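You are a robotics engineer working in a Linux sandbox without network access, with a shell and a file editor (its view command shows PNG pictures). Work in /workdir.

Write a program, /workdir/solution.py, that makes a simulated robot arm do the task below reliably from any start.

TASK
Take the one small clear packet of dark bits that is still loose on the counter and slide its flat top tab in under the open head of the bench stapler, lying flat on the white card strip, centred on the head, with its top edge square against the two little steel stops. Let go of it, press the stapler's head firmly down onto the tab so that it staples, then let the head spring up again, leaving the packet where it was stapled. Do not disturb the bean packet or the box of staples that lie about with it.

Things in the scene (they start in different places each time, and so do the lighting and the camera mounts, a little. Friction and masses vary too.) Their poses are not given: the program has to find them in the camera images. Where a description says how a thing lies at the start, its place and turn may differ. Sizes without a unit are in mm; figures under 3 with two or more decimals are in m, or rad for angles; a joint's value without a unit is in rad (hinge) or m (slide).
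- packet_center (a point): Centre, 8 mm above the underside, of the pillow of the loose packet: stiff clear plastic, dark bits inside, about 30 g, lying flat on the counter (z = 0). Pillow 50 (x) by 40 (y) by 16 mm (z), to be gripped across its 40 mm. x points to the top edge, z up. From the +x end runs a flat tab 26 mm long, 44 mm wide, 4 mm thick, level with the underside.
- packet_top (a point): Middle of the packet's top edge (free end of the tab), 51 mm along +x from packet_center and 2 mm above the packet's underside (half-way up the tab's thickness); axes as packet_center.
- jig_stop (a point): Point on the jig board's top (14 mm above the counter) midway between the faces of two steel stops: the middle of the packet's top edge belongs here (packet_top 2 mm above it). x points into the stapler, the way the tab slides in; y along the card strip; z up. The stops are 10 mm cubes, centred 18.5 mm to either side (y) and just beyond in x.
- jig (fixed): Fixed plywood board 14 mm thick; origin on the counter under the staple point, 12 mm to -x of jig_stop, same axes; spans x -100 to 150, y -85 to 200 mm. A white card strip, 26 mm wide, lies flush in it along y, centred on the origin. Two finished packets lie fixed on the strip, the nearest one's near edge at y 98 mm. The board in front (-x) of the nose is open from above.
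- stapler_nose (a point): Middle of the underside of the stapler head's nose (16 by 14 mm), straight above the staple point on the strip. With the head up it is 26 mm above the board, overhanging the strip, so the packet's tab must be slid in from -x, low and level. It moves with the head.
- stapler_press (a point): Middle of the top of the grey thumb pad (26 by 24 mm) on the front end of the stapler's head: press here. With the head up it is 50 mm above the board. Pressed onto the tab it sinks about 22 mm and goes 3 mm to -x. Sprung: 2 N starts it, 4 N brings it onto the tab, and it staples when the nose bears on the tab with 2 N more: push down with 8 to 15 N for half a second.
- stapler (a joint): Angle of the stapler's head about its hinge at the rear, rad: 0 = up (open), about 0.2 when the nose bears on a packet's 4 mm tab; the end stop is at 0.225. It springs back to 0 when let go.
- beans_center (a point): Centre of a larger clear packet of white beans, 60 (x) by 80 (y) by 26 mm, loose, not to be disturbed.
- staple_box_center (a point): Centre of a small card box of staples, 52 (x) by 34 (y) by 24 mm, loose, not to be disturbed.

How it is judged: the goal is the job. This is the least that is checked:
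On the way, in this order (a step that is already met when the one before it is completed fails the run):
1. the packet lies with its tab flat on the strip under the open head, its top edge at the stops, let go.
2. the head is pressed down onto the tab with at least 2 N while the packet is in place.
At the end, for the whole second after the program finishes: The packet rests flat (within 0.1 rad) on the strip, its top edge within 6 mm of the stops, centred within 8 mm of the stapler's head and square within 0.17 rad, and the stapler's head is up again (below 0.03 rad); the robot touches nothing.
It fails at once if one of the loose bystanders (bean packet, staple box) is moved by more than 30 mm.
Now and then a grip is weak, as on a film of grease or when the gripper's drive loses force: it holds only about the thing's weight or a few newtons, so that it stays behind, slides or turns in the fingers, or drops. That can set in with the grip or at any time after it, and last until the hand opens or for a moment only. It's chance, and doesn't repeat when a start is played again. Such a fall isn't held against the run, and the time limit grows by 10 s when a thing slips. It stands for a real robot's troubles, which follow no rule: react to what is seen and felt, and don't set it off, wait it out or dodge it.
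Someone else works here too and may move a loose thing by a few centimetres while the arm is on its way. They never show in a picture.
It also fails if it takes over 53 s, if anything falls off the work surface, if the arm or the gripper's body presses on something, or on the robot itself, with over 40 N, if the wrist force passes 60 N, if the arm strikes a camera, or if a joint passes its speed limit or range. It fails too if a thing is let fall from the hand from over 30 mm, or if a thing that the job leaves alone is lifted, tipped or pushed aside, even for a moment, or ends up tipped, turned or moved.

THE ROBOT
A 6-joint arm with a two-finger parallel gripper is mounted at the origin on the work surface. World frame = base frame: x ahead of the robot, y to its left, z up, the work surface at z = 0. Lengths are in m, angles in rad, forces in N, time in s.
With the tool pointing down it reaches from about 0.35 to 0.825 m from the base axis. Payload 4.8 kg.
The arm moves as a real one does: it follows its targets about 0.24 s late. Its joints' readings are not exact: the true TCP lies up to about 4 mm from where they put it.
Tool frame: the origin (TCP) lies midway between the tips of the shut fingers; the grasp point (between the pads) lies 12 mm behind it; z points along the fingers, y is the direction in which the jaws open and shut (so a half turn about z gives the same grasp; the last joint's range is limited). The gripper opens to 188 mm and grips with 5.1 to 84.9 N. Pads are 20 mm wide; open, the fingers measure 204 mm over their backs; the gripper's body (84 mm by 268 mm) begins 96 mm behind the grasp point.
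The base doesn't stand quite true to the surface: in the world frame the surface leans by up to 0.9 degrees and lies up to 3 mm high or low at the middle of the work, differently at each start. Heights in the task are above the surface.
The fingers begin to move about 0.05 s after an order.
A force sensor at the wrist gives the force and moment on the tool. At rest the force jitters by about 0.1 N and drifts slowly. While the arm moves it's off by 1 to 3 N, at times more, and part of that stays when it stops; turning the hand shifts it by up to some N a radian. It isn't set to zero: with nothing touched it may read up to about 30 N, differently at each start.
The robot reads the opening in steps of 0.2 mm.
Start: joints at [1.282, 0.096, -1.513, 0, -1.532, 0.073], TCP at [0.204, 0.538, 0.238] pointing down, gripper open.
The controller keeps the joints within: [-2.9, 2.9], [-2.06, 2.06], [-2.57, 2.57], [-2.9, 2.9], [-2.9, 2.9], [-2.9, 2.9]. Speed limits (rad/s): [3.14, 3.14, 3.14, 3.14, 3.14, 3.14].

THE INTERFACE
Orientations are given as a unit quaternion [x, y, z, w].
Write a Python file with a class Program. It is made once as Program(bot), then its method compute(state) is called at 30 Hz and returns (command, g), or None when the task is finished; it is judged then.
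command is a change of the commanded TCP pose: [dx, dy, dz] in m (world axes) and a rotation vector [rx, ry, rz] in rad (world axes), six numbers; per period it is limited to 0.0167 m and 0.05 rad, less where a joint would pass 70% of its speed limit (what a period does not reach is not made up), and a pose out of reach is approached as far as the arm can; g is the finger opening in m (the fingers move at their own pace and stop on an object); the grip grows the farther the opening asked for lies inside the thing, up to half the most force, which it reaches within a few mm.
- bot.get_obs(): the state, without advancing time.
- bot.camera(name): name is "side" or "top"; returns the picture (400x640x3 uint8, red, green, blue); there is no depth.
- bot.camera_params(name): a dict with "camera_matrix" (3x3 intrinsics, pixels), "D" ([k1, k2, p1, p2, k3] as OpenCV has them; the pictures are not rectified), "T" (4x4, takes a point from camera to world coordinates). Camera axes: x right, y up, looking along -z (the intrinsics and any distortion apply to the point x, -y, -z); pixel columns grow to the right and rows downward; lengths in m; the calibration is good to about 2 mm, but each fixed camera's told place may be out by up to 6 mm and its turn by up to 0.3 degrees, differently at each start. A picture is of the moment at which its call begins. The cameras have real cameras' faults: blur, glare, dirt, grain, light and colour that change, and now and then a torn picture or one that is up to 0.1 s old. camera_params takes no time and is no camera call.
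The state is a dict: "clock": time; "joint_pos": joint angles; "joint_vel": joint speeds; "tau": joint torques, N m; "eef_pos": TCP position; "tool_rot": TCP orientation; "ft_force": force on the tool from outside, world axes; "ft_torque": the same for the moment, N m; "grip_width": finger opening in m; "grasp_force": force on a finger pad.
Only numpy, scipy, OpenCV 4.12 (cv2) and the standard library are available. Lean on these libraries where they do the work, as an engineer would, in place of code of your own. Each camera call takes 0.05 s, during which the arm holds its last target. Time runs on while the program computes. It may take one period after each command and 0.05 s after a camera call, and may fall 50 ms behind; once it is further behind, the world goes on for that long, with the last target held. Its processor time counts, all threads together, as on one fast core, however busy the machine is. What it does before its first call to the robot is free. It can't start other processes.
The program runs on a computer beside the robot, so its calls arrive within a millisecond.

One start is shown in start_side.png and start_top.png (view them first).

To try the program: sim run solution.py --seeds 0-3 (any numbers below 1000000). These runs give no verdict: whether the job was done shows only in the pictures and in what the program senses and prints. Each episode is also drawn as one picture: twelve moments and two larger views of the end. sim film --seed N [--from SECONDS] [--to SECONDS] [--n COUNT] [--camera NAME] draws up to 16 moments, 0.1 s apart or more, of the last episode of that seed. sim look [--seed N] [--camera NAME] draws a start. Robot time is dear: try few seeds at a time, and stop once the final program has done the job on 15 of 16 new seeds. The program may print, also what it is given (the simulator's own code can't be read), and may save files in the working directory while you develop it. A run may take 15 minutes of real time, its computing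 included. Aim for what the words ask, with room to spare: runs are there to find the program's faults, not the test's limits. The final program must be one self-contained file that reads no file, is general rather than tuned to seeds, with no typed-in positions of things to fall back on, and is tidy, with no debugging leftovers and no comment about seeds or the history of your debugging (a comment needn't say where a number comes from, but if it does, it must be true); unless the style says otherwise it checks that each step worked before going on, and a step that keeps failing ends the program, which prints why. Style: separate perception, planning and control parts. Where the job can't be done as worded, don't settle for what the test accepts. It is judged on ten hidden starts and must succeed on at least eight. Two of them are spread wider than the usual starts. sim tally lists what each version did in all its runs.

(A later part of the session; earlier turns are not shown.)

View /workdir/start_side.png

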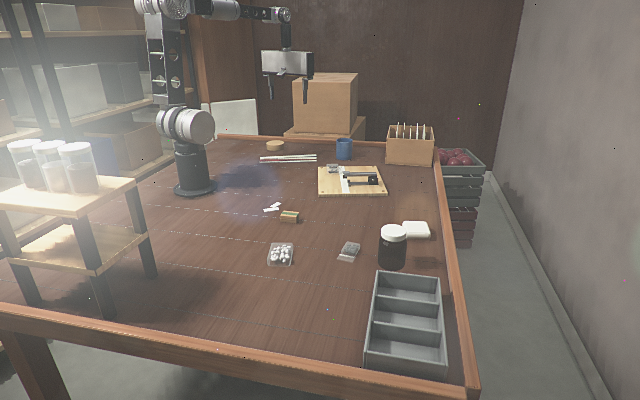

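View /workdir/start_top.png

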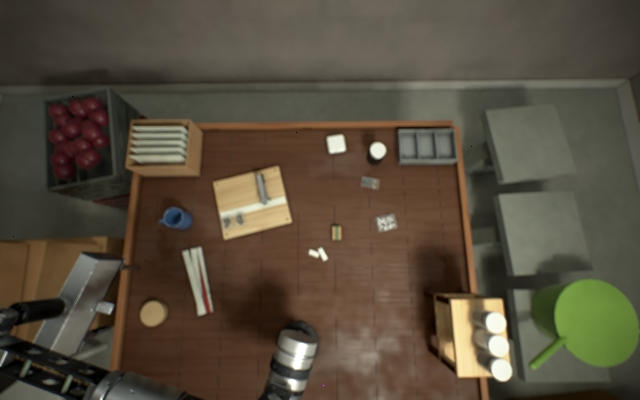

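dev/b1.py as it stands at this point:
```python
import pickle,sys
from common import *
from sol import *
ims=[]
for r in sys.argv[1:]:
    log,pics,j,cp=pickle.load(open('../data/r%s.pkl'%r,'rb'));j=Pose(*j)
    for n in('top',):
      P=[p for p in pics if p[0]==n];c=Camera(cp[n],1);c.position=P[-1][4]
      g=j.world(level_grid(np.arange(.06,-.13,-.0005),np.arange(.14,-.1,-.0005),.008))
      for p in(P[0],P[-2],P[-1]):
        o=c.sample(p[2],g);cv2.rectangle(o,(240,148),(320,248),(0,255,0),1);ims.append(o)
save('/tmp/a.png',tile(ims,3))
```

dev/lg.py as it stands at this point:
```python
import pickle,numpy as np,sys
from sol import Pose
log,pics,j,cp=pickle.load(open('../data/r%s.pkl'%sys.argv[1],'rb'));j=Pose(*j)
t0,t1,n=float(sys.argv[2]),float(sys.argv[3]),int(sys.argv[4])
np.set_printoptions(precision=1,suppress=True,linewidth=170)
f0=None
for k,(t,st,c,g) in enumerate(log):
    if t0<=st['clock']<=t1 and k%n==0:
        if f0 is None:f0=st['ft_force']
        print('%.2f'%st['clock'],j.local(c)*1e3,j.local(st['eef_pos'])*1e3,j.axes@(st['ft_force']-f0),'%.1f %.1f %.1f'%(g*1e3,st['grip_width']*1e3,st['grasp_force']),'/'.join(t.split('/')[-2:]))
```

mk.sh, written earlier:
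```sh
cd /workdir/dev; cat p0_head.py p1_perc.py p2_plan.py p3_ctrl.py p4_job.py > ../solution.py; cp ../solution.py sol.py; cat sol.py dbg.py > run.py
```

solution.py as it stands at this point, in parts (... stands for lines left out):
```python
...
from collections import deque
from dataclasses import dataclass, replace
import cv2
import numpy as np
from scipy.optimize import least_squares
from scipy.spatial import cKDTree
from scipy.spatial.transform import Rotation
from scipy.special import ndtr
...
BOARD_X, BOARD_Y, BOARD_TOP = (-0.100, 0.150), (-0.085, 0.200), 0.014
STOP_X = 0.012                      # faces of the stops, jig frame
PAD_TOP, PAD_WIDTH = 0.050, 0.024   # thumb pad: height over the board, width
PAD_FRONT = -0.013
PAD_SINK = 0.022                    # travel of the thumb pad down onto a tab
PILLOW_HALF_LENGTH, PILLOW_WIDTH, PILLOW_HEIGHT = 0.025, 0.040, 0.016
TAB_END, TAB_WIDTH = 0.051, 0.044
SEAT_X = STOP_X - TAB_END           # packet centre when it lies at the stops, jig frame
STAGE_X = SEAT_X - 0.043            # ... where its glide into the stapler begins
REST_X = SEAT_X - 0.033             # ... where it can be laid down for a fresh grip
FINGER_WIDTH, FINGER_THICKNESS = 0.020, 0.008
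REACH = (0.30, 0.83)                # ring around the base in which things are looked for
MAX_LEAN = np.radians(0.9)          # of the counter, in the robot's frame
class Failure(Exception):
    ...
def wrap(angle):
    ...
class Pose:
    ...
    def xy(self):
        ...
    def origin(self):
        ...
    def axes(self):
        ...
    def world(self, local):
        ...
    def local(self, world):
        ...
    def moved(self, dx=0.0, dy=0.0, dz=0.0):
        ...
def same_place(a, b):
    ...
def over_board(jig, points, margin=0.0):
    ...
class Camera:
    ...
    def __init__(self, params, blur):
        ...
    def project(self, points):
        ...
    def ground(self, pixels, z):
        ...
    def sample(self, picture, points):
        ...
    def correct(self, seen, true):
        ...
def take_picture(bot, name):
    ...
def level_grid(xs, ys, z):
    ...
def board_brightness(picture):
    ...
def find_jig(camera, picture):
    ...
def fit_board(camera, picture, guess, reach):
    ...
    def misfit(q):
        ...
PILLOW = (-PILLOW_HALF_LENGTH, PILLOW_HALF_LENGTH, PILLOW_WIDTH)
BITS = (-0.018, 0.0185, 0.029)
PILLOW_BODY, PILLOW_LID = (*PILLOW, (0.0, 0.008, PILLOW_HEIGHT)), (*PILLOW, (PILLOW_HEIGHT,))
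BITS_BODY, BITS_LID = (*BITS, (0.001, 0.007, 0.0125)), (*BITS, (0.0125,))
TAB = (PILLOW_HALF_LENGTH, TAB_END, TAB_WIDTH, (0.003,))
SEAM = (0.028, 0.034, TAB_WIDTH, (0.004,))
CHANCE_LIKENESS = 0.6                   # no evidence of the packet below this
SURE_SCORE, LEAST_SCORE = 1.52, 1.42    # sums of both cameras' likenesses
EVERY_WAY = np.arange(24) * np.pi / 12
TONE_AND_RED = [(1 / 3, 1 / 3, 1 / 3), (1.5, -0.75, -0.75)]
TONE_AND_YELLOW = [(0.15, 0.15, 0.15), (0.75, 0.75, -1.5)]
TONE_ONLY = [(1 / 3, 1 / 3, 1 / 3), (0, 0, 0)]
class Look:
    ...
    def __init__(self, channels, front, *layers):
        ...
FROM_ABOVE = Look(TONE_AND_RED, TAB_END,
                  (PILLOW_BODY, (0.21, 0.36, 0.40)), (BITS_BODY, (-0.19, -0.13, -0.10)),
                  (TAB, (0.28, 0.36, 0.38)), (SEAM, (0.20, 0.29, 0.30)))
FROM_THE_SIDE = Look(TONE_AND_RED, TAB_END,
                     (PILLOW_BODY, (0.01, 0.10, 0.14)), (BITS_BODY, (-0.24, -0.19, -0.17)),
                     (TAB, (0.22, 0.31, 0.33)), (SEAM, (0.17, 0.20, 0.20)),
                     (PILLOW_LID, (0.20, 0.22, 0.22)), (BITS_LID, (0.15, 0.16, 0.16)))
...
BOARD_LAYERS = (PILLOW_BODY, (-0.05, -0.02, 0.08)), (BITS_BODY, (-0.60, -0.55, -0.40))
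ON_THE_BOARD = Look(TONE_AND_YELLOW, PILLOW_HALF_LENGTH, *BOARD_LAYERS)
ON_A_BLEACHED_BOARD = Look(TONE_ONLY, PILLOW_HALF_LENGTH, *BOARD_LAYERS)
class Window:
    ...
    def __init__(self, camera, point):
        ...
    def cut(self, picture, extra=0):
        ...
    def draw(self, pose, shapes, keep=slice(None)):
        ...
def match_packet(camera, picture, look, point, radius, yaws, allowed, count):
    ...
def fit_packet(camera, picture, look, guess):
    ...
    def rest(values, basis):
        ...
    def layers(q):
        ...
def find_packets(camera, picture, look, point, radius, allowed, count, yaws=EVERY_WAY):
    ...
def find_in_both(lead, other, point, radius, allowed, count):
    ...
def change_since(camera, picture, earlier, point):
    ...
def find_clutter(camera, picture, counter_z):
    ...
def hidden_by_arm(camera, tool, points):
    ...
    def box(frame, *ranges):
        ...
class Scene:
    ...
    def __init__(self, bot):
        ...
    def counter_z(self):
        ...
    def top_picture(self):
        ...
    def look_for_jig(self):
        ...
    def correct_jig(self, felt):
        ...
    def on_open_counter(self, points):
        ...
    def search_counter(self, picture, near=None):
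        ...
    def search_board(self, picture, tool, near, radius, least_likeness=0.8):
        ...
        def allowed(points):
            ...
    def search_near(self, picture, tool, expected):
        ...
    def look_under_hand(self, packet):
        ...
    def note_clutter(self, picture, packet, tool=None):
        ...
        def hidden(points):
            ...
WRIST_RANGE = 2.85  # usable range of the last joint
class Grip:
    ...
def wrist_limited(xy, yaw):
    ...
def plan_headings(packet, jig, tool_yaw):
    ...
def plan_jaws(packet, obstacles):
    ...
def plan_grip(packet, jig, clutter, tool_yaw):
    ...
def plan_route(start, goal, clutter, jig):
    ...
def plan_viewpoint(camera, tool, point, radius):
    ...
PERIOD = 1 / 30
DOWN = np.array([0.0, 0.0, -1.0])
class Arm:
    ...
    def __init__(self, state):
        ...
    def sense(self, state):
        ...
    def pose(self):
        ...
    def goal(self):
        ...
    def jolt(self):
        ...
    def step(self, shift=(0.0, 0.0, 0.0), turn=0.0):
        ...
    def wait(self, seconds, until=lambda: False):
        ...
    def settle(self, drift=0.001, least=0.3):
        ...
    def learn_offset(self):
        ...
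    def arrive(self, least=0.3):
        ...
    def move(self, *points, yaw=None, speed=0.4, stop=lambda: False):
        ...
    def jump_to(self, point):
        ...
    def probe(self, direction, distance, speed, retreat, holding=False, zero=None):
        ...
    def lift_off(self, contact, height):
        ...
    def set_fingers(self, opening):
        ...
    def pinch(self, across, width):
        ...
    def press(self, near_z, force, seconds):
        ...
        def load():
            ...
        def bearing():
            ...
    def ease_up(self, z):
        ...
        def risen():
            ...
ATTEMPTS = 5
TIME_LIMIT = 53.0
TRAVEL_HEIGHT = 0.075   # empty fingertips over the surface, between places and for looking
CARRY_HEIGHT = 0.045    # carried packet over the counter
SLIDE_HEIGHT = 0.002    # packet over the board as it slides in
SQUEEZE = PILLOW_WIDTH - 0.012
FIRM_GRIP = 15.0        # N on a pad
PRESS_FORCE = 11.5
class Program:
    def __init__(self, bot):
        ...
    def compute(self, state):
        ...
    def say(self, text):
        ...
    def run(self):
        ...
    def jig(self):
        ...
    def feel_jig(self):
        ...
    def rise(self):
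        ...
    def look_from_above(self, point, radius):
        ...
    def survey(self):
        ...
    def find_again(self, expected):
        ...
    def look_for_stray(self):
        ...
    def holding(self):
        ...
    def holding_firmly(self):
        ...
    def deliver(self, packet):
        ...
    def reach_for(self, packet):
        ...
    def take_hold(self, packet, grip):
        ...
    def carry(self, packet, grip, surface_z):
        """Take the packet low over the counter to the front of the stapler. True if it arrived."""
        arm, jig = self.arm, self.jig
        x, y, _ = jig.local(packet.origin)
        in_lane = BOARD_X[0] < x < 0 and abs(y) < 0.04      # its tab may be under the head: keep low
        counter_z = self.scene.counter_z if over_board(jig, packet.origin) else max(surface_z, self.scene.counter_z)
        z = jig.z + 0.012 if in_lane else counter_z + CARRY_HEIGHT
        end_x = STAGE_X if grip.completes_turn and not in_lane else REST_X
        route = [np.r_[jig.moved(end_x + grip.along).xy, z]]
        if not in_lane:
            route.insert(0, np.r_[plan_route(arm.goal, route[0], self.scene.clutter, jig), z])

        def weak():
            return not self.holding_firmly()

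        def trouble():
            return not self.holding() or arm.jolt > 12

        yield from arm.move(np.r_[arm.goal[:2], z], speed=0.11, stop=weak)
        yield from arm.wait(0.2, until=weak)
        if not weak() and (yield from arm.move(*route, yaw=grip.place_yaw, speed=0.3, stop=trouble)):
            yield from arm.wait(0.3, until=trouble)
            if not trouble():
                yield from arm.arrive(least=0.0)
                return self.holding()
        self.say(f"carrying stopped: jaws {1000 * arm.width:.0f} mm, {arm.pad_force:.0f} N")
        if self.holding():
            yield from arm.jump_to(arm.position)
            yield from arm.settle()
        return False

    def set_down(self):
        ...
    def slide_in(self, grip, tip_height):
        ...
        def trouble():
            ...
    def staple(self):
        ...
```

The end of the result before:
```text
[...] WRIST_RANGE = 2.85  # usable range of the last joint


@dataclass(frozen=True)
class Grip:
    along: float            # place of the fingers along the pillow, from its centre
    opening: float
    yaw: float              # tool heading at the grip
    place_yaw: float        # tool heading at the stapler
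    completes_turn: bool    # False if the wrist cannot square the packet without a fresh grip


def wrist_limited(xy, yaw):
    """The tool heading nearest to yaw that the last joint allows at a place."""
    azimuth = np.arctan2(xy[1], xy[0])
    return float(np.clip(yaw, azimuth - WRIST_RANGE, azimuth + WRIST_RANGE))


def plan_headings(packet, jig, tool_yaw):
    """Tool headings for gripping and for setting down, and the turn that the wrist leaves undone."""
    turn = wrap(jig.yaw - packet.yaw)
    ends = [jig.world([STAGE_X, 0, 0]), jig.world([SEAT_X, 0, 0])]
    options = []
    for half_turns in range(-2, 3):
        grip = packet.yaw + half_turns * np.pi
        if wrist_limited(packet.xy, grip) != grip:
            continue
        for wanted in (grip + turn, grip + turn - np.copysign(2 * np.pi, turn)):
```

```bash
cd /workdir/dev; python3 - <<'E'
s=open('p4_job.py').read()
s=s.replace("""        counter_z = self.scene.counter_z if over_board(jig, packet.origin) else max(surface_z, self.scene.counter_z)
""","""        counter_z = self.scene.counter_z
        if not over_board(jig, packet.origin):
            counter_z = max(counter_z, surface_z)
""")
open('p4_job.py','w').write(s)
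E
sh mk.sh; cd ..; sim run solution.py --seeds 200-207
```

```text
seed 200: ran (31.23 s, 0.23 s of it while the program computed)
  peaks (forces smoothed over 0.04 s; joint_speed as a share of its limit): {'wrist_N': 12.08, 'joint_speed': 0.56}
  printed:
    [ 7.3 s] jig felt [4.7 5.7 3.8] mm from where it was seen
    [11.1 s] the side camera cannot confirm the packet; looking again from above
    [22.9 s] stops felt 0.1 mm from where expected, -1.0 mm off centre
    [24.7 s] packet seen -1.5, 0.6 mm from its place
    [29.0 s] press held 0.9 mm from the depth of a tab; head back up to 49 mm
    [29.8 s] packet seen -1.2, 0.1 mm from its place
    [29.8 s] stapled
seed 201: ran (30.67 s, 0.29 s of it while the program computed)
  peaks (forces smoothed over 0.04 s; joint_speed as a share of its limit): {'wrist_N': 17.18, 'joint_speed': 0.38}
  printed:
    [ 8.0 s] jig felt [ 2.8 -2.1  1.6] mm from where it was seen
    [22.7 s] stops felt 1.2 mm from where expected, 0.2 mm off centre
    [24.4 s] packet seen 0.5, 1.2 mm from its place
    [28.5 s] press held 0.7 mm from the depth of a tab; head back up to 50 mm
    [29.2 s] packet seen 0.7, 1.3 mm from its place
    [29.2 s] stapled
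seed 202: ran (27.96 s, 0.28 s of it while the program computed)
  peaks (forces smoothed over 0.04 s; joint_speed as a share of its limit): {'wrist_N': 13.04, 'joint_speed': 0.37}
  printed:
    [ 7.8 s] jig felt [0.9 0.6 0.9] mm from where it was seen
    [19.9 s] stops felt -0.3 mm from where expected, -0.0 mm off centre
    [21.7 s] packet seen -1.4, -1.7 mm from its place
    [25.7 s] press held 0.8 mm from the depth of a tab; head back up to 49 mm
    [26.5 s] packet seen -1.6, -3.0 mm from its place
    [26.5 s] stapled
seed 203: ran (42.62 s, 0.42 s of it while the program computed)
  peaks (forces smoothed over 0.04 s; joint_speed as a share of its limit): {'wrist_N': 27.95, 'joint_speed': 0.4}; upsets: ['packet was moved 23 mm at 10.2 s']
  printed:
    [ 7.6 s] jig felt [ 5.6 -6.3  3.7] mm from where it was seen
    [11.1 s] the packet has been moved
    [15.0 s] carrying stopped: jaws 40 mm, 14 N
    [22.2 s] carrying stopped: jaws 40 mm, 9 N
    [34.6 s] stops felt 0.5 mm from where expected, -1.1 mm off centre
    [36.4 s] packet seen 0.8, 0.5 mm from its place
    [40.4 s] press held 0.9 mm from the depth of a tab; head back up to 50 mm
    [41.2 s] packet seen 0.8, 0.5 mm from its place
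    [41.2 s] stapled
seed 204: ran (28.16 s, 0.31 s of it while the program computed)
  peaks (forces smoothed over 0.04 s; joint_speed as a share of its limit): {'wrist_N': 13.5, 'joint_speed': 0.55}
  printed:
    [ 7.0 s] jig felt [-3.   3.7  5.6] mm from where it was seen
    [20.2 s] stops felt 0.8 mm from where expected, -0.9 mm off centre
    [21.9 s] packet seen -2.7, -1.8 mm from its place
    [25.9 s] press held 0.7 mm from the depth of a tab; head back up to 48 mm
    [26.7 s] packet seen -2.2, -4.6 mm from its place
    [26.7 s] stapled
seed 205: ran (28.8 s, 0.43 s of it while the program computed)
  peaks (forces smoothed over 0.04 s; joint_speed as a share of its limit): {'wrist_N': 12.48, 'joint_speed': 0.51}; upsets: ['packet was moved 21 mm at 10.2 s']
  printed:
    [ 7.3 s] jig felt [ 0.5 -3.3  4.1] mm from where it was seen
    [11.2 s] the packet has been moved
    [20.8 s] stops felt -1.1 mm from where expected, -1.1 mm off centre
    [22.5 s] packet seen -3.3, -1.8 mm from its place
    [26.6 s] press held 0.9 mm from the depth of a tab; head back up to 50 mm
    [27.4 s] packet seen -3.7, -0.9 mm from its place
    [27.4 s] stapled
seed 206: ran (28.27 s, 0.24 s of it while the program computed)
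  peaks (forces smoothed over 0.04 s; joint_speed as a share of its limit): {'wrist_N': 13.72, 'joint_speed': 0.35}; upsets: ['packet was moved 22 mm at 10.4 s']
  printed:
    [ 8.0 s] jig felt [4.5 0.5 0.4] mm from where it was seen
    [11.2 s] the packet has been moved
    [20.3 s] stops felt 0.4 mm from where expected, -0.7 mm off centre
    [22.0 s] packet seen 2.4, 0.4 mm from its place
    [26.1 s] press held 1.0 mm from the depth of a tab; head back up to 50 mm
    [26.8 s] packet seen 2.3, 0.3 mm from its place
    [26.8 s] stapled
seed 207: ran (27.18 s, 0.37 s of it while the program computed)
  peaks (forces smoothed over 0.04 s; joint_speed as a share of its limit): {'wrist_N': 16.83, 'joint_speed': 0.56}; upsets: ['packet was moved 16 mm at 1.7 s']
  printed:
    [ 7.6 s] jig felt [ 7.2 -0.5  5.3] mm from where it was seen
    [19.2 s] stops felt 1.5 mm from where expected, -0.3 mm off centre
    [20.9 s] packet seen -2.9, 0.4 mm from its place
    [25.0 s] press held 0.5 mm from the depth of a tab; head back up to 48 mm
    [25.7 s] packet seen -4.1, -0.2 mm from its place
    [25.7 s] stapled
seed 200 drawn, picture: /workdir/pics/film_83_200.png
seed 201 drawn, picture: /workdir/pics/film_83_201.png
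seed 202 drawn, picture: /workdir/pics/film_83_202.png
seed 203 drawn, picture: /workdir/pics/film_83_203.png
seed 204 drawn, picture: /workdir/pics/film_83_204.png
seed 205 drawn, picture: /workdir/pics/film_83_205.png
seed 206 drawn, picture: /workdir/pics/film_83_206.png
seed 207 drawn, picture: /workdir/pics/film_83_207.png
8 run
```

View /workdir/pics/film_83_203.png

```bash
cd /workdir; sim run solution.py --seeds 208-215
```

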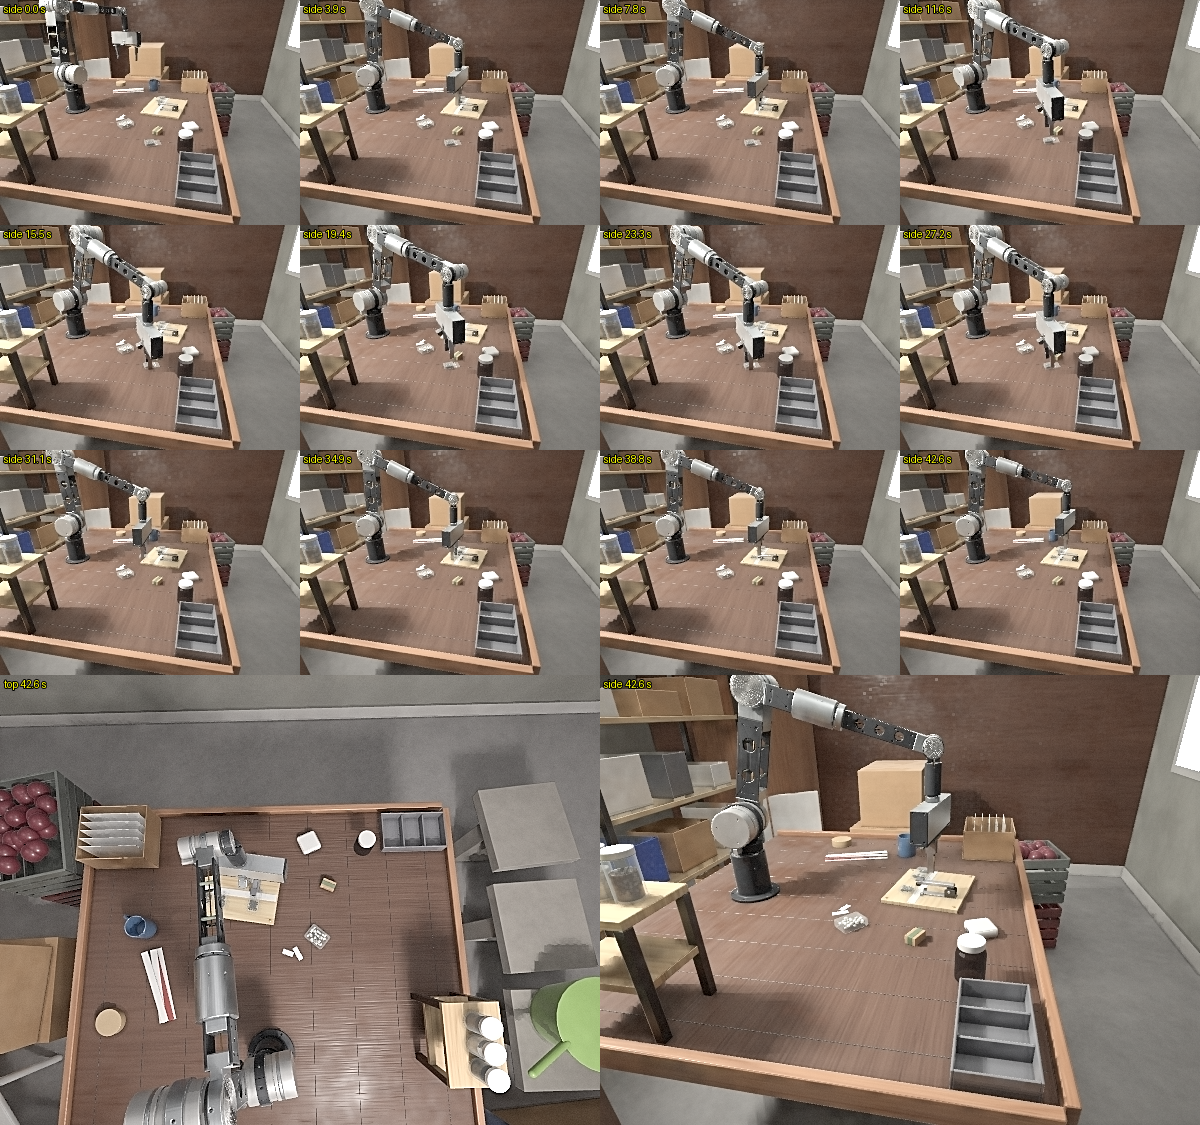

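```text
seed 208: ran (28.65 s, 0.33 s of it while the program computed)
  peaks (forces smoothed over 0.04 s; joint_speed as a share of its limit): {'wrist_N': 13.33, 'joint_speed': 0.54}
  printed:
    [ 7.5 s] jig felt [4.9 3.  4.5] mm from where it was seen
    [20.7 s] stops felt -3.2 mm from where expected, -0.2 mm off centre
    [22.4 s] packet seen 2.2, 2.3 mm from its place
    [26.4 s] press held 0.7 mm from the depth of a tab; head back up to 48 mm
    [27.2 s] packet seen 2.2, 2.4 mm from its place
    [27.2 s] stapled
seed 209: ran (27.36 s, 0.34 s of it while the program computed)
  peaks (forces smoothed over 0.04 s; joint_speed as a share of its limit): {'wrist_N': 15.94, 'joint_speed': 0.24}
  printed:
    [ 6.7 s] jig felt [-2.   9.7  3.4] mm from where it was seen
    [19.0 s] stops felt -2.5 mm from where expected, 1.0 mm off centre
    [20.8 s] packet seen -0.3, 2.5 mm from its place
    [25.1 s] press held 0.6 mm from the depth of a tab; head back up to 50 mm
    [25.9 s] packet seen 0.6, 1.6 mm from its place
    [25.9 s] stapled
seed 210: ran (28.62 s, 0.52 s of it while the program computed)
  peaks (forces smoothed over 0.04 s; joint_speed as a share of its limit): {'wrist_N': 13.07, 'joint_speed': 0.29}; upsets: ['packet was moved 23 mm at 10.4 s']
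  printed:
    [ 7.5 s] jig felt [ 4.3 11.2  1.2] mm from where it was seen
    [11.5 s] the packet has been moved
    [20.7 s] stops felt -3.0 mm from where expected, -0.2 mm off centre
    [22.4 s] packet seen -1.5, 0.2 mm from its place
    [26.4 s] press held 0.7 mm from the depth of a tab; head back up to 50 mm
    [27.2 s] packet seen -1.6, 0.7 mm from its place
    [27.2 s] stapled
seed 211: ran (28.62 s, 0.5 s of it while the program computed)
  peaks (forces smoothed over 0.04 s; joint_speed as a share of its limit): {'wrist_N': 12.76, 'joint_speed': 0.56}; upsets: ['packet was moved 22 mm at 2.2 s']
  printed:
    [ 7.8 s] jig felt [9.9 2.9 4. ] mm from where it was seen
    [20.6 s] stops felt 2.5 mm from where expected, -0.7 mm off centre
    [22.4 s] packet seen 0.6, -0.8 mm from its place
    [26.4 s] press held 0.7 mm from the depth of a tab; head back up to 50 mm
    [27.2 s] packet seen -0.1, -2.3 mm from its place
    [27.2 s] stapled
seed 212: ran (34.9 s, 0.33 s of it while the program computed)
  peaks (forces smoothed over 0.04 s; joint_speed as a share of its limit): {'wrist_N': 25.36, 'joint_speed': 0.35}
  printed:
    [ 7.2 s] jig felt [-0.7  2.4  5. ] mm from where it was seen
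    [13.8 s] carrying stopped: jaws 40 mm, 13 N
    [26.9 s] stops felt -0.4 mm from where expected, -0.3 mm off centre
    [28.7 s] packet seen -2.1, -2.4 mm from its place
    [32.7 s] press held 0.8 mm from the depth of a tab; head back up to 50 mm
    [33.5 s] packet seen -1.4, -2.9 mm from its place
    [33.5 s] stapled
seed 213: ran (35.5 s, 0.5 s of it while the program computed)
  peaks (forces smoothed over 0.04 s; joint_speed as a share of its limit): {'wrist_N': 14.36, 'joint_speed': 0.32}
  printed:
    [ 7.5 s] jig felt [ 6.8 -4.4  3.7] mm from where it was seen
    [14.2 s] carrying stopped: jaws 40 mm, 7 N
    [27.6 s] stops felt -0.5 mm from where expected, -1.1 mm off centre
    [29.3 s] packet seen -7.9, -1.4 mm from its place
    [33.3 s] press held 0.8 mm from the depth of a tab; head back up to 50 mm
    [34.0 s] packet seen -5.2, -0.2 mm from its place
    [34.0 s] stapled
seed 214: ran (29.08 s, 0.23 s of it while the program computed)
  peaks (forces smoothed over 0.04 s; joint_speed as a share of its limit): {'wrist_N': 13.82, 'joint_speed': 0.43}; upsets: ['packet was moved 24 mm at 2.0 s']
  printed:
    [ 7.3 s] jig felt [5.2 1.5 5.5] mm from where it was seen
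    [21.1 s] stops felt 3.2 mm from where expected, -0.5 mm off centre
    [22.9 s] packet seen -1.0, 2.5 mm from its place
    [26.9 s] press held 0.7 mm from the depth of a tab; head back up to 49 mm
    [27.6 s] packet seen -0.9, 2.4 mm from its place
    [27.6 s] stapled
seed 215: ran (29.04 s, 0.41 s of it while the program computed)
  peaks (forces smoothed over 0.04 s; joint_speed as a share of its limit): {'wrist_N': 12.86, 'joint_speed': 0.58}; upsets: ['packet was moved 25 mm at 10.2 s']
  printed:
    [ 7.9 s] jig felt [ 3.8 -1.9  2. ] mm from where it was seen
    [11.3 s] the packet has been moved
    [20.7 s] stops felt 2.3 mm from where expected, -5.0 mm off centre
    [22.5 s] packet seen -0.9, -4.7 mm from its place
    [26.8 s] press held 0.2 mm from the depth of a tab; head back up to 50 mm
    [27.6 s] packet seen -1.2, -4.7 mm from its place
    [27.6 s] stapled
seed 208 drawn, picture: /workdir/pics/film_91_208.png
seed 209 drawn, picture: /workdir/pics/film_91_209.png
seed 210 drawn, picture: /workdir/pics/film_91_210.png
seed 211 drawn, picture: /workdir/pics/film_91_211.png
seed 212 drawn, picture: /workdir/pics/film_91_212.png
seed 213 drawn, picture: /workdir/pics/film_91_213.png
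seed 214 drawn, picture: /workdir/pics/film_91_214.png
seed 215 drawn, picture: /workdir/pics/film_91_215.png
8 run
```

```bash
cd /workdir; sim run dev/run.py --seeds 213; sim run dev/run.py --seeds 215; cd dev; R=($(ls -t ../data/r*.pkl | head -2 | sed 's/.*\/r//;s/.pkl//')); echo ${R[@]}; python3 b1.py ${R[1]} ${R[0]}; python3 lg.py ${R[0]} 16.5 21.2 3; python3 - <<E
import pickle,numpy as np
log,p,j,cp=pickle.load(open('../data/r${R[0]}.pkl','rb'));print(j)
for t,st,c,g in log[::6]:
    if 16.5<st['clock']<21.2:print(round(st['clock'],1),st['joint_pos'].round(4))
E
```

View /tmp/a.png

```text
seed 213: ran (34.73 s, 0.4 s of it while the program computed)
  peaks (forces smoothed over 0.04 s; joint_speed as a share of its limit): {'wrist_N': 14.05, 'joint_speed': 0.32}
  printed:
    /workdir/data/r23760564808.pkl
    [ 7.5 s] jig felt [ 6.8 -4.4  3.7] mm from where it was seen
    [14.2 s] carrying stopped: jaws 40 mm, 14 N
    [26.8 s] stops felt -1.7 mm from where expected, -1.1 mm off centre
    [28.5 s] packet seen -7.0, -1.5 mm from its place
    [32.5 s] press held 0.8 mm from the depth of a tab; head back up to 50 mm
    [33.3 s] packet seen -5.6, -0.4 mm from its place
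    [33.3 s] stapled
seed 213 drawn, picture: /workdir/pics/film_92_213.png
1 run
seed 215: stopped at 53.00 s: out of time (53.0 s, 0.27 s of it while the program computed)
  peaks (forces smoothed over 0.04 s; joint_speed as a share of its limit): {'wrist_N': 14.23, 'joint_speed': 0.58}; upsets: ['packet was moved 25 mm at 10.0 s']
  printed:
    /workdir/data/r23832778433.pkl
    [ 7.9 s] jig felt [ 3.8 -1.9  2. ] mm from where it was seen
    [11.1 s] the packet has been moved
    [20.6 s] stops felt 2.6 mm from where expected, -5.2 mm off centre
    [28.9 s] stops felt -1.0 mm from where expected, -5.2 mm off centre
    [37.1 s] stops felt -1.8 mm from where expected, -5.3 mm off centre
    [45.5 s] stops felt 0.1 mm from where expected, -5.4 mm off centre
seed 215 drawn, picture: /workdir/pics/film_93_215.png
1 run
23832778433 23760564808
16.57 [-144.4  -74.3   33.1] [-118.9 -134.6   37.2] [0. 0. 0.] 28.0 39.7 42.3 carry/move
16.67 [-143.7  -54.9   33.1] [-127.2 -112.5   37.4] [-0.9  0.3 -0.6] 28.0 39.7 42.3 carry/move
16.77 [-131.5  -38.6   33.1] [-136.4  -89.6   37.4] [-4.1  2.3  3.4] 28.0 39.7 42.3 carry/move
16.87 [-112.9  -24.1   33.1] [-137.1  -70.1   37.2] [0.1 0.4 1.7] 28.0 39.7 42.3 carry/move
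16.97 [-95.3 -10.3  33.1] [-130.7  -52.7   36.9] [-0.5  1.9  1.2] 28.0 39.7 42.3 carry/move
17.07 [-84.7  -2.1  33.1] [-121.   -36.1   36.3] [0.1 0.7 0.5] 28.0 39.7 42.3 carry/move
17.17 [-82.   -0.   33.1] [-107.6  -22.    36.4] [-0.7  0.6  0.4] 28.0 39.7 42.3 carry/wait
17.27 [-82.   -0.   33.1] [-95.4  -9.6  36.5] [-0.6 -0.5  0.7] 28.0 39.7 42.3 carry/wait
17.37 [-82.   -0.   33.1] [-86.8  -4.3  36.4] [-1.1 -1.   0.6] 28.0 39.7 42.3 carry/wait
17.47 [-82.   -0.   33.1] [-83.1  -1.2  36.4] [-0.4  1.8  0.6] 28.0 39.7 42.3 settle/wait
17.57 [-81.4  -0.   32.2] [-82.1  -0.5  35.5] [-0.7  0.8  0.6] 28.0 39.7 42.3 slide_in/move
17.67 [-79.5  -0.   29.2] [-82.1  -0.4  34.3] [-1.   0.5  1. ] 28.0 39.7 42.3 slide_in/move
17.77 [-77.6  -0.   26.3] [-82.4  -0.4  32.6] [-1.1  0.   0.3] 28.0 39.7 42.3 slide_in/move
17.87 [-75.8  -0.   23.4] [-82.5  -0.3  30.2] [-0.7  0.7  0.4] 28.0 39.7 42.3 slide_in/move
17.97 [-73.9  -0.   20.4] [-80.7  -0.8  27.5] [-0.9  0.7  0.5] 28.0 39.7 42.3 slide_in/move
18.07 [-72.   -0.   17.5] [-78.4  -1.1  24.7] [-0.5  0.3  0.1] 28.0 39.7 42.3 slide_in/move
18.17 [-70.2  -0.   14.5] [-76.3  -1.5  21.8] [-0.9  0.2  0.5] 28.0 39.7 42.3 slide_in/move
18.27 [-68.3  -0.   11.6] [-74.3  -1.9  18.9] [-1.2  0.2  0.2] 28.0 39.7 42.3 slide_in/move
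18.37 [-66.4  -0.    8.7] [-72.3  -2.   15.9] [-1.1  0.9  0.1] 28.0 39.7 42.3 slide_in/move
18.47 [-64.5  -0.    5.7] [-70.3  -2.1  13. ] [-0.9  0.7  0.7] 28.0 39.7 42.3 slide_in/move
18.57 [-62.7   0.    2.8] [-68.4  -2.1  10.1] [-1.1  0.5 -0. ] 28.0 39.7 42.3 slide_in/move
18.67 [-59.8   0.    1.7] [-66.5  -2.2   7.2] [-0.9  0.9  0.1] 28.0 39.7 42.3 slide_in/move
18.77 [-56.3   0.    1.7] [-64.6  -2.3   4.4] [-1.2  0.4 -0. ] 28.0 39.7 42.3 slide_in/move
18.87 [-52.8  -0.    1.7] [-62.1  -2.6   2.8] [-1.2  0.6  0.4] 28.0 39.7 42.3 slide_in/move
18.97 [-49.3   0.    1.7] [-59.   -2.8   2. ] [-0.9  0.3  0.3] 28.0 39.7 42.3 slide_in/move
19.07 [-46.6   0.    1.7] [-55.8  -3.1   1.7] [-1.2  0.8  0.4] 28.0 39.7 42.3 slide_in/probe
19.17 [-45.4   0.    1.7] [-52.4  -3.4   1.5] [-0.8 -0.   0.1] 28.0 39.7 42.3 slide_in/probe
19.27 [-44.2   0.    1.7] [-49.7  -3.7   1.4] [-1.1  0.4  0.3] 28.0 39.7 42.3 slide_in/probe
19.37 [-43.    0.    1.7] [-47.6  -3.9   1.3] [-0.9  0.7  0.2] 28.0 39.7 42.3 slide_in/probe
19.47 [-41.8   0.    1.7] [-46.   -4.    1.3] [-0.7  0.9  0.6] 28.0 39.7 42.3 slide_in/probe
19.57 [-40.6   0.    1.7] [-44.5  -4.1   1.3] [-1.   0.4  0.6] 28.0 39.7 42.3 slide_in/probe
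19.67 [-39.4   0.    1.7] [-43.2  -4.2   1.3] [-0.7  0.7  1. ] 28.0 39.7 42.3 slide_in/probe
19.77 [-38.2   0.    1.7] [-42.2  -4.3   1.3] [-1.1  0.3  0.6] 28.0 39.7 42.3 slide_in/probe
19.87 [-37.    0.    1.7] [-41.2  -4.3   1.3] [-0.9  0.7  0.9] 28.0 39.7 42.3 slide_in/probe
19.97 [-35.8   0.    1.7] [-40.1  -4.4   1.3] [-0.9  0.7  0.7] 28.0 39.7 42.3 slide_in/probe
20.07 [-34.6   0.    1.7] [-39.   -4.5   1.2] [-1.   0.6  0.6] 28.0 39.7 42.3 slide_in/probe
20.17 [-33.4   0.    1.7] [-37.8  -4.6   1.3] [-0.6  0.5  0.9] 28.0 39.7 42.3 slide_in/probe
20.27 [-32.2   0.    1.7] [-36.7  -4.7   1.3] [-0.6  0.6  0.8] 28.0 39.7 42.3 slide_in/probe
20.37 [-31.    0.    1.7] [-36.4  -5.    1.1] [-2.9  1.   1.5] 28.0 39.7 42.3 slide_in/probe
20.47 [-38.4  -5.2   0.7] [-36.4  -5.2   0.7] [-5.5  1.7  2.6] 28.0 39.7 42.3 probe/jump_to
20.57 [-38.4  -5.2   0.7] [-36.3  -5.3   0.6] [-6.   1.9  2.1] 28.0 39.7 42.5 slide_in/wait
20.67 [-38.4  -5.2   0.7] [-36.3  -5.6   0.6] [-5.3  1.5  1.9] 60.0 39.7 42.6 set_fingers/wait
20.77 [-38.4  -5.2   0.7] [-33.9  -7.6   0.6] [-0.3  0.6  1.7] 60.0 51.3 0.7 deliver/set_fingers
20.87 [-38.4  -5.2   0.7] [-34.6  -7.6   0.6] [-0.4  1.9  2.9] 60.0 58.9 1.7 deliver/set_fingers
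20.97 [-38.4  -5.2   3.4] [-35.2  -8.5   0.6] [-0.   2.8  4.8] 60.0 59.9 2.9 rise/move
21.07 [-38.4  -5.2  14. ] [-36.   -9.5   0.7] [0.3 0.4 1.4] 60.0 59.9 0.2 rise/move
21.17 [-38.4  -5.2  31.7] [-40.   -9.5   2.5] [-0.8  0.6  0.2] 60.0 59.9 0.0 rise/move
(np.float64(0.5658273588083423), np.float64(-0.039962755587147805), np.float64(0.0160159781844317), np.float64(0.20903703377041236))
16.6 [-3.0900e-01  4.3500e-02 -1.9241e+00  2.0000e-04 -1.1667e+00  1.6152e+00]
16.8 [-2.4520e-01 -5.1000e-02 -2.0178e+00  2.0000e-04 -1.1751e+00  1.9587e+00]
17.0 [-1.6830e-01 -8.6700e-02 -2.0527e+00  3.0000e-04 -1.1742e+00  2.3130e+00]
17.2 [-8.9600e-02 -6.1900e-02 -2.0303e+00  3.0000e-04 -1.1735e+00  2.6536e+00]
17.4 [-4.3000e-02 -3.4200e-02 -2.0036e+00  1.3000e-03 -1.1651e+00  2.8396e+00]
17.6 [-3.3000e-02 -2.3900e-02 -1.9954e+00  1.5000e-03 -1.1639e+00  2.8888e+00]
17.8 [-3.2900e-02 -1.5100e-02 -1.9925e+00  1.5000e-03 -1.1646e+00  2.8982e+00]
18.0 [-3.2900e-02 -1.1000e-03 -1.9891e+00  1.4000e-03 -1.1578e+00  2.8999e+00]
18.2 [-3.2900e-02  1.4600e-02 -1.9848e+00  2.5000e-03 -1.1439e+00  2.9001e+00]
18.4 [-0.0324  0.0307 -1.9803  0.0031 -1.1312  2.9001]
18.6 [-0.0312  0.047  -1.9756  0.0037 -1.1192  2.9001]
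18.8 [-0.0302  0.0634 -1.9701  0.0044 -1.1084  2.9001]
19.0 [-0.0291  0.08   -1.9575  0.0053 -1.1041  2.9001]
19.2 [-0.0279  0.0965 -1.9409  0.0063 -1.1038  2.9001]
19.4 [-0.027   0.1078 -1.929   0.0071 -1.1038  2.9001]
19.6 [-0.0264  0.1148 -1.9213  0.0076 -1.1038  2.9001]
19.8 [-0.0259  0.1208 -1.9147  0.008  -1.1048  2.9001]
20.0 [-0.0255  0.1266 -1.9084  0.0084 -1.1061  2.9001]
20.2 [-0.025   0.1323 -1.9021  0.0087 -1.107   2.9001]
20.4 [-0.0254  0.1379 -1.8962  0.009  -1.1092  2.8919]
20.6 [-0.026   0.1425 -1.8922  0.0093 -1.1126  2.894 ]
20.8 [-0.0295  0.1419 -1.8927  0.0099 -1.1038  2.8952]
21.0 [-0.0324  0.1366 -1.8984  0.0111 -1.1001  2.8831]
21.2 [-0.0363  0.131  -1.9008  0.0106 -1.1113  2.8849]
```

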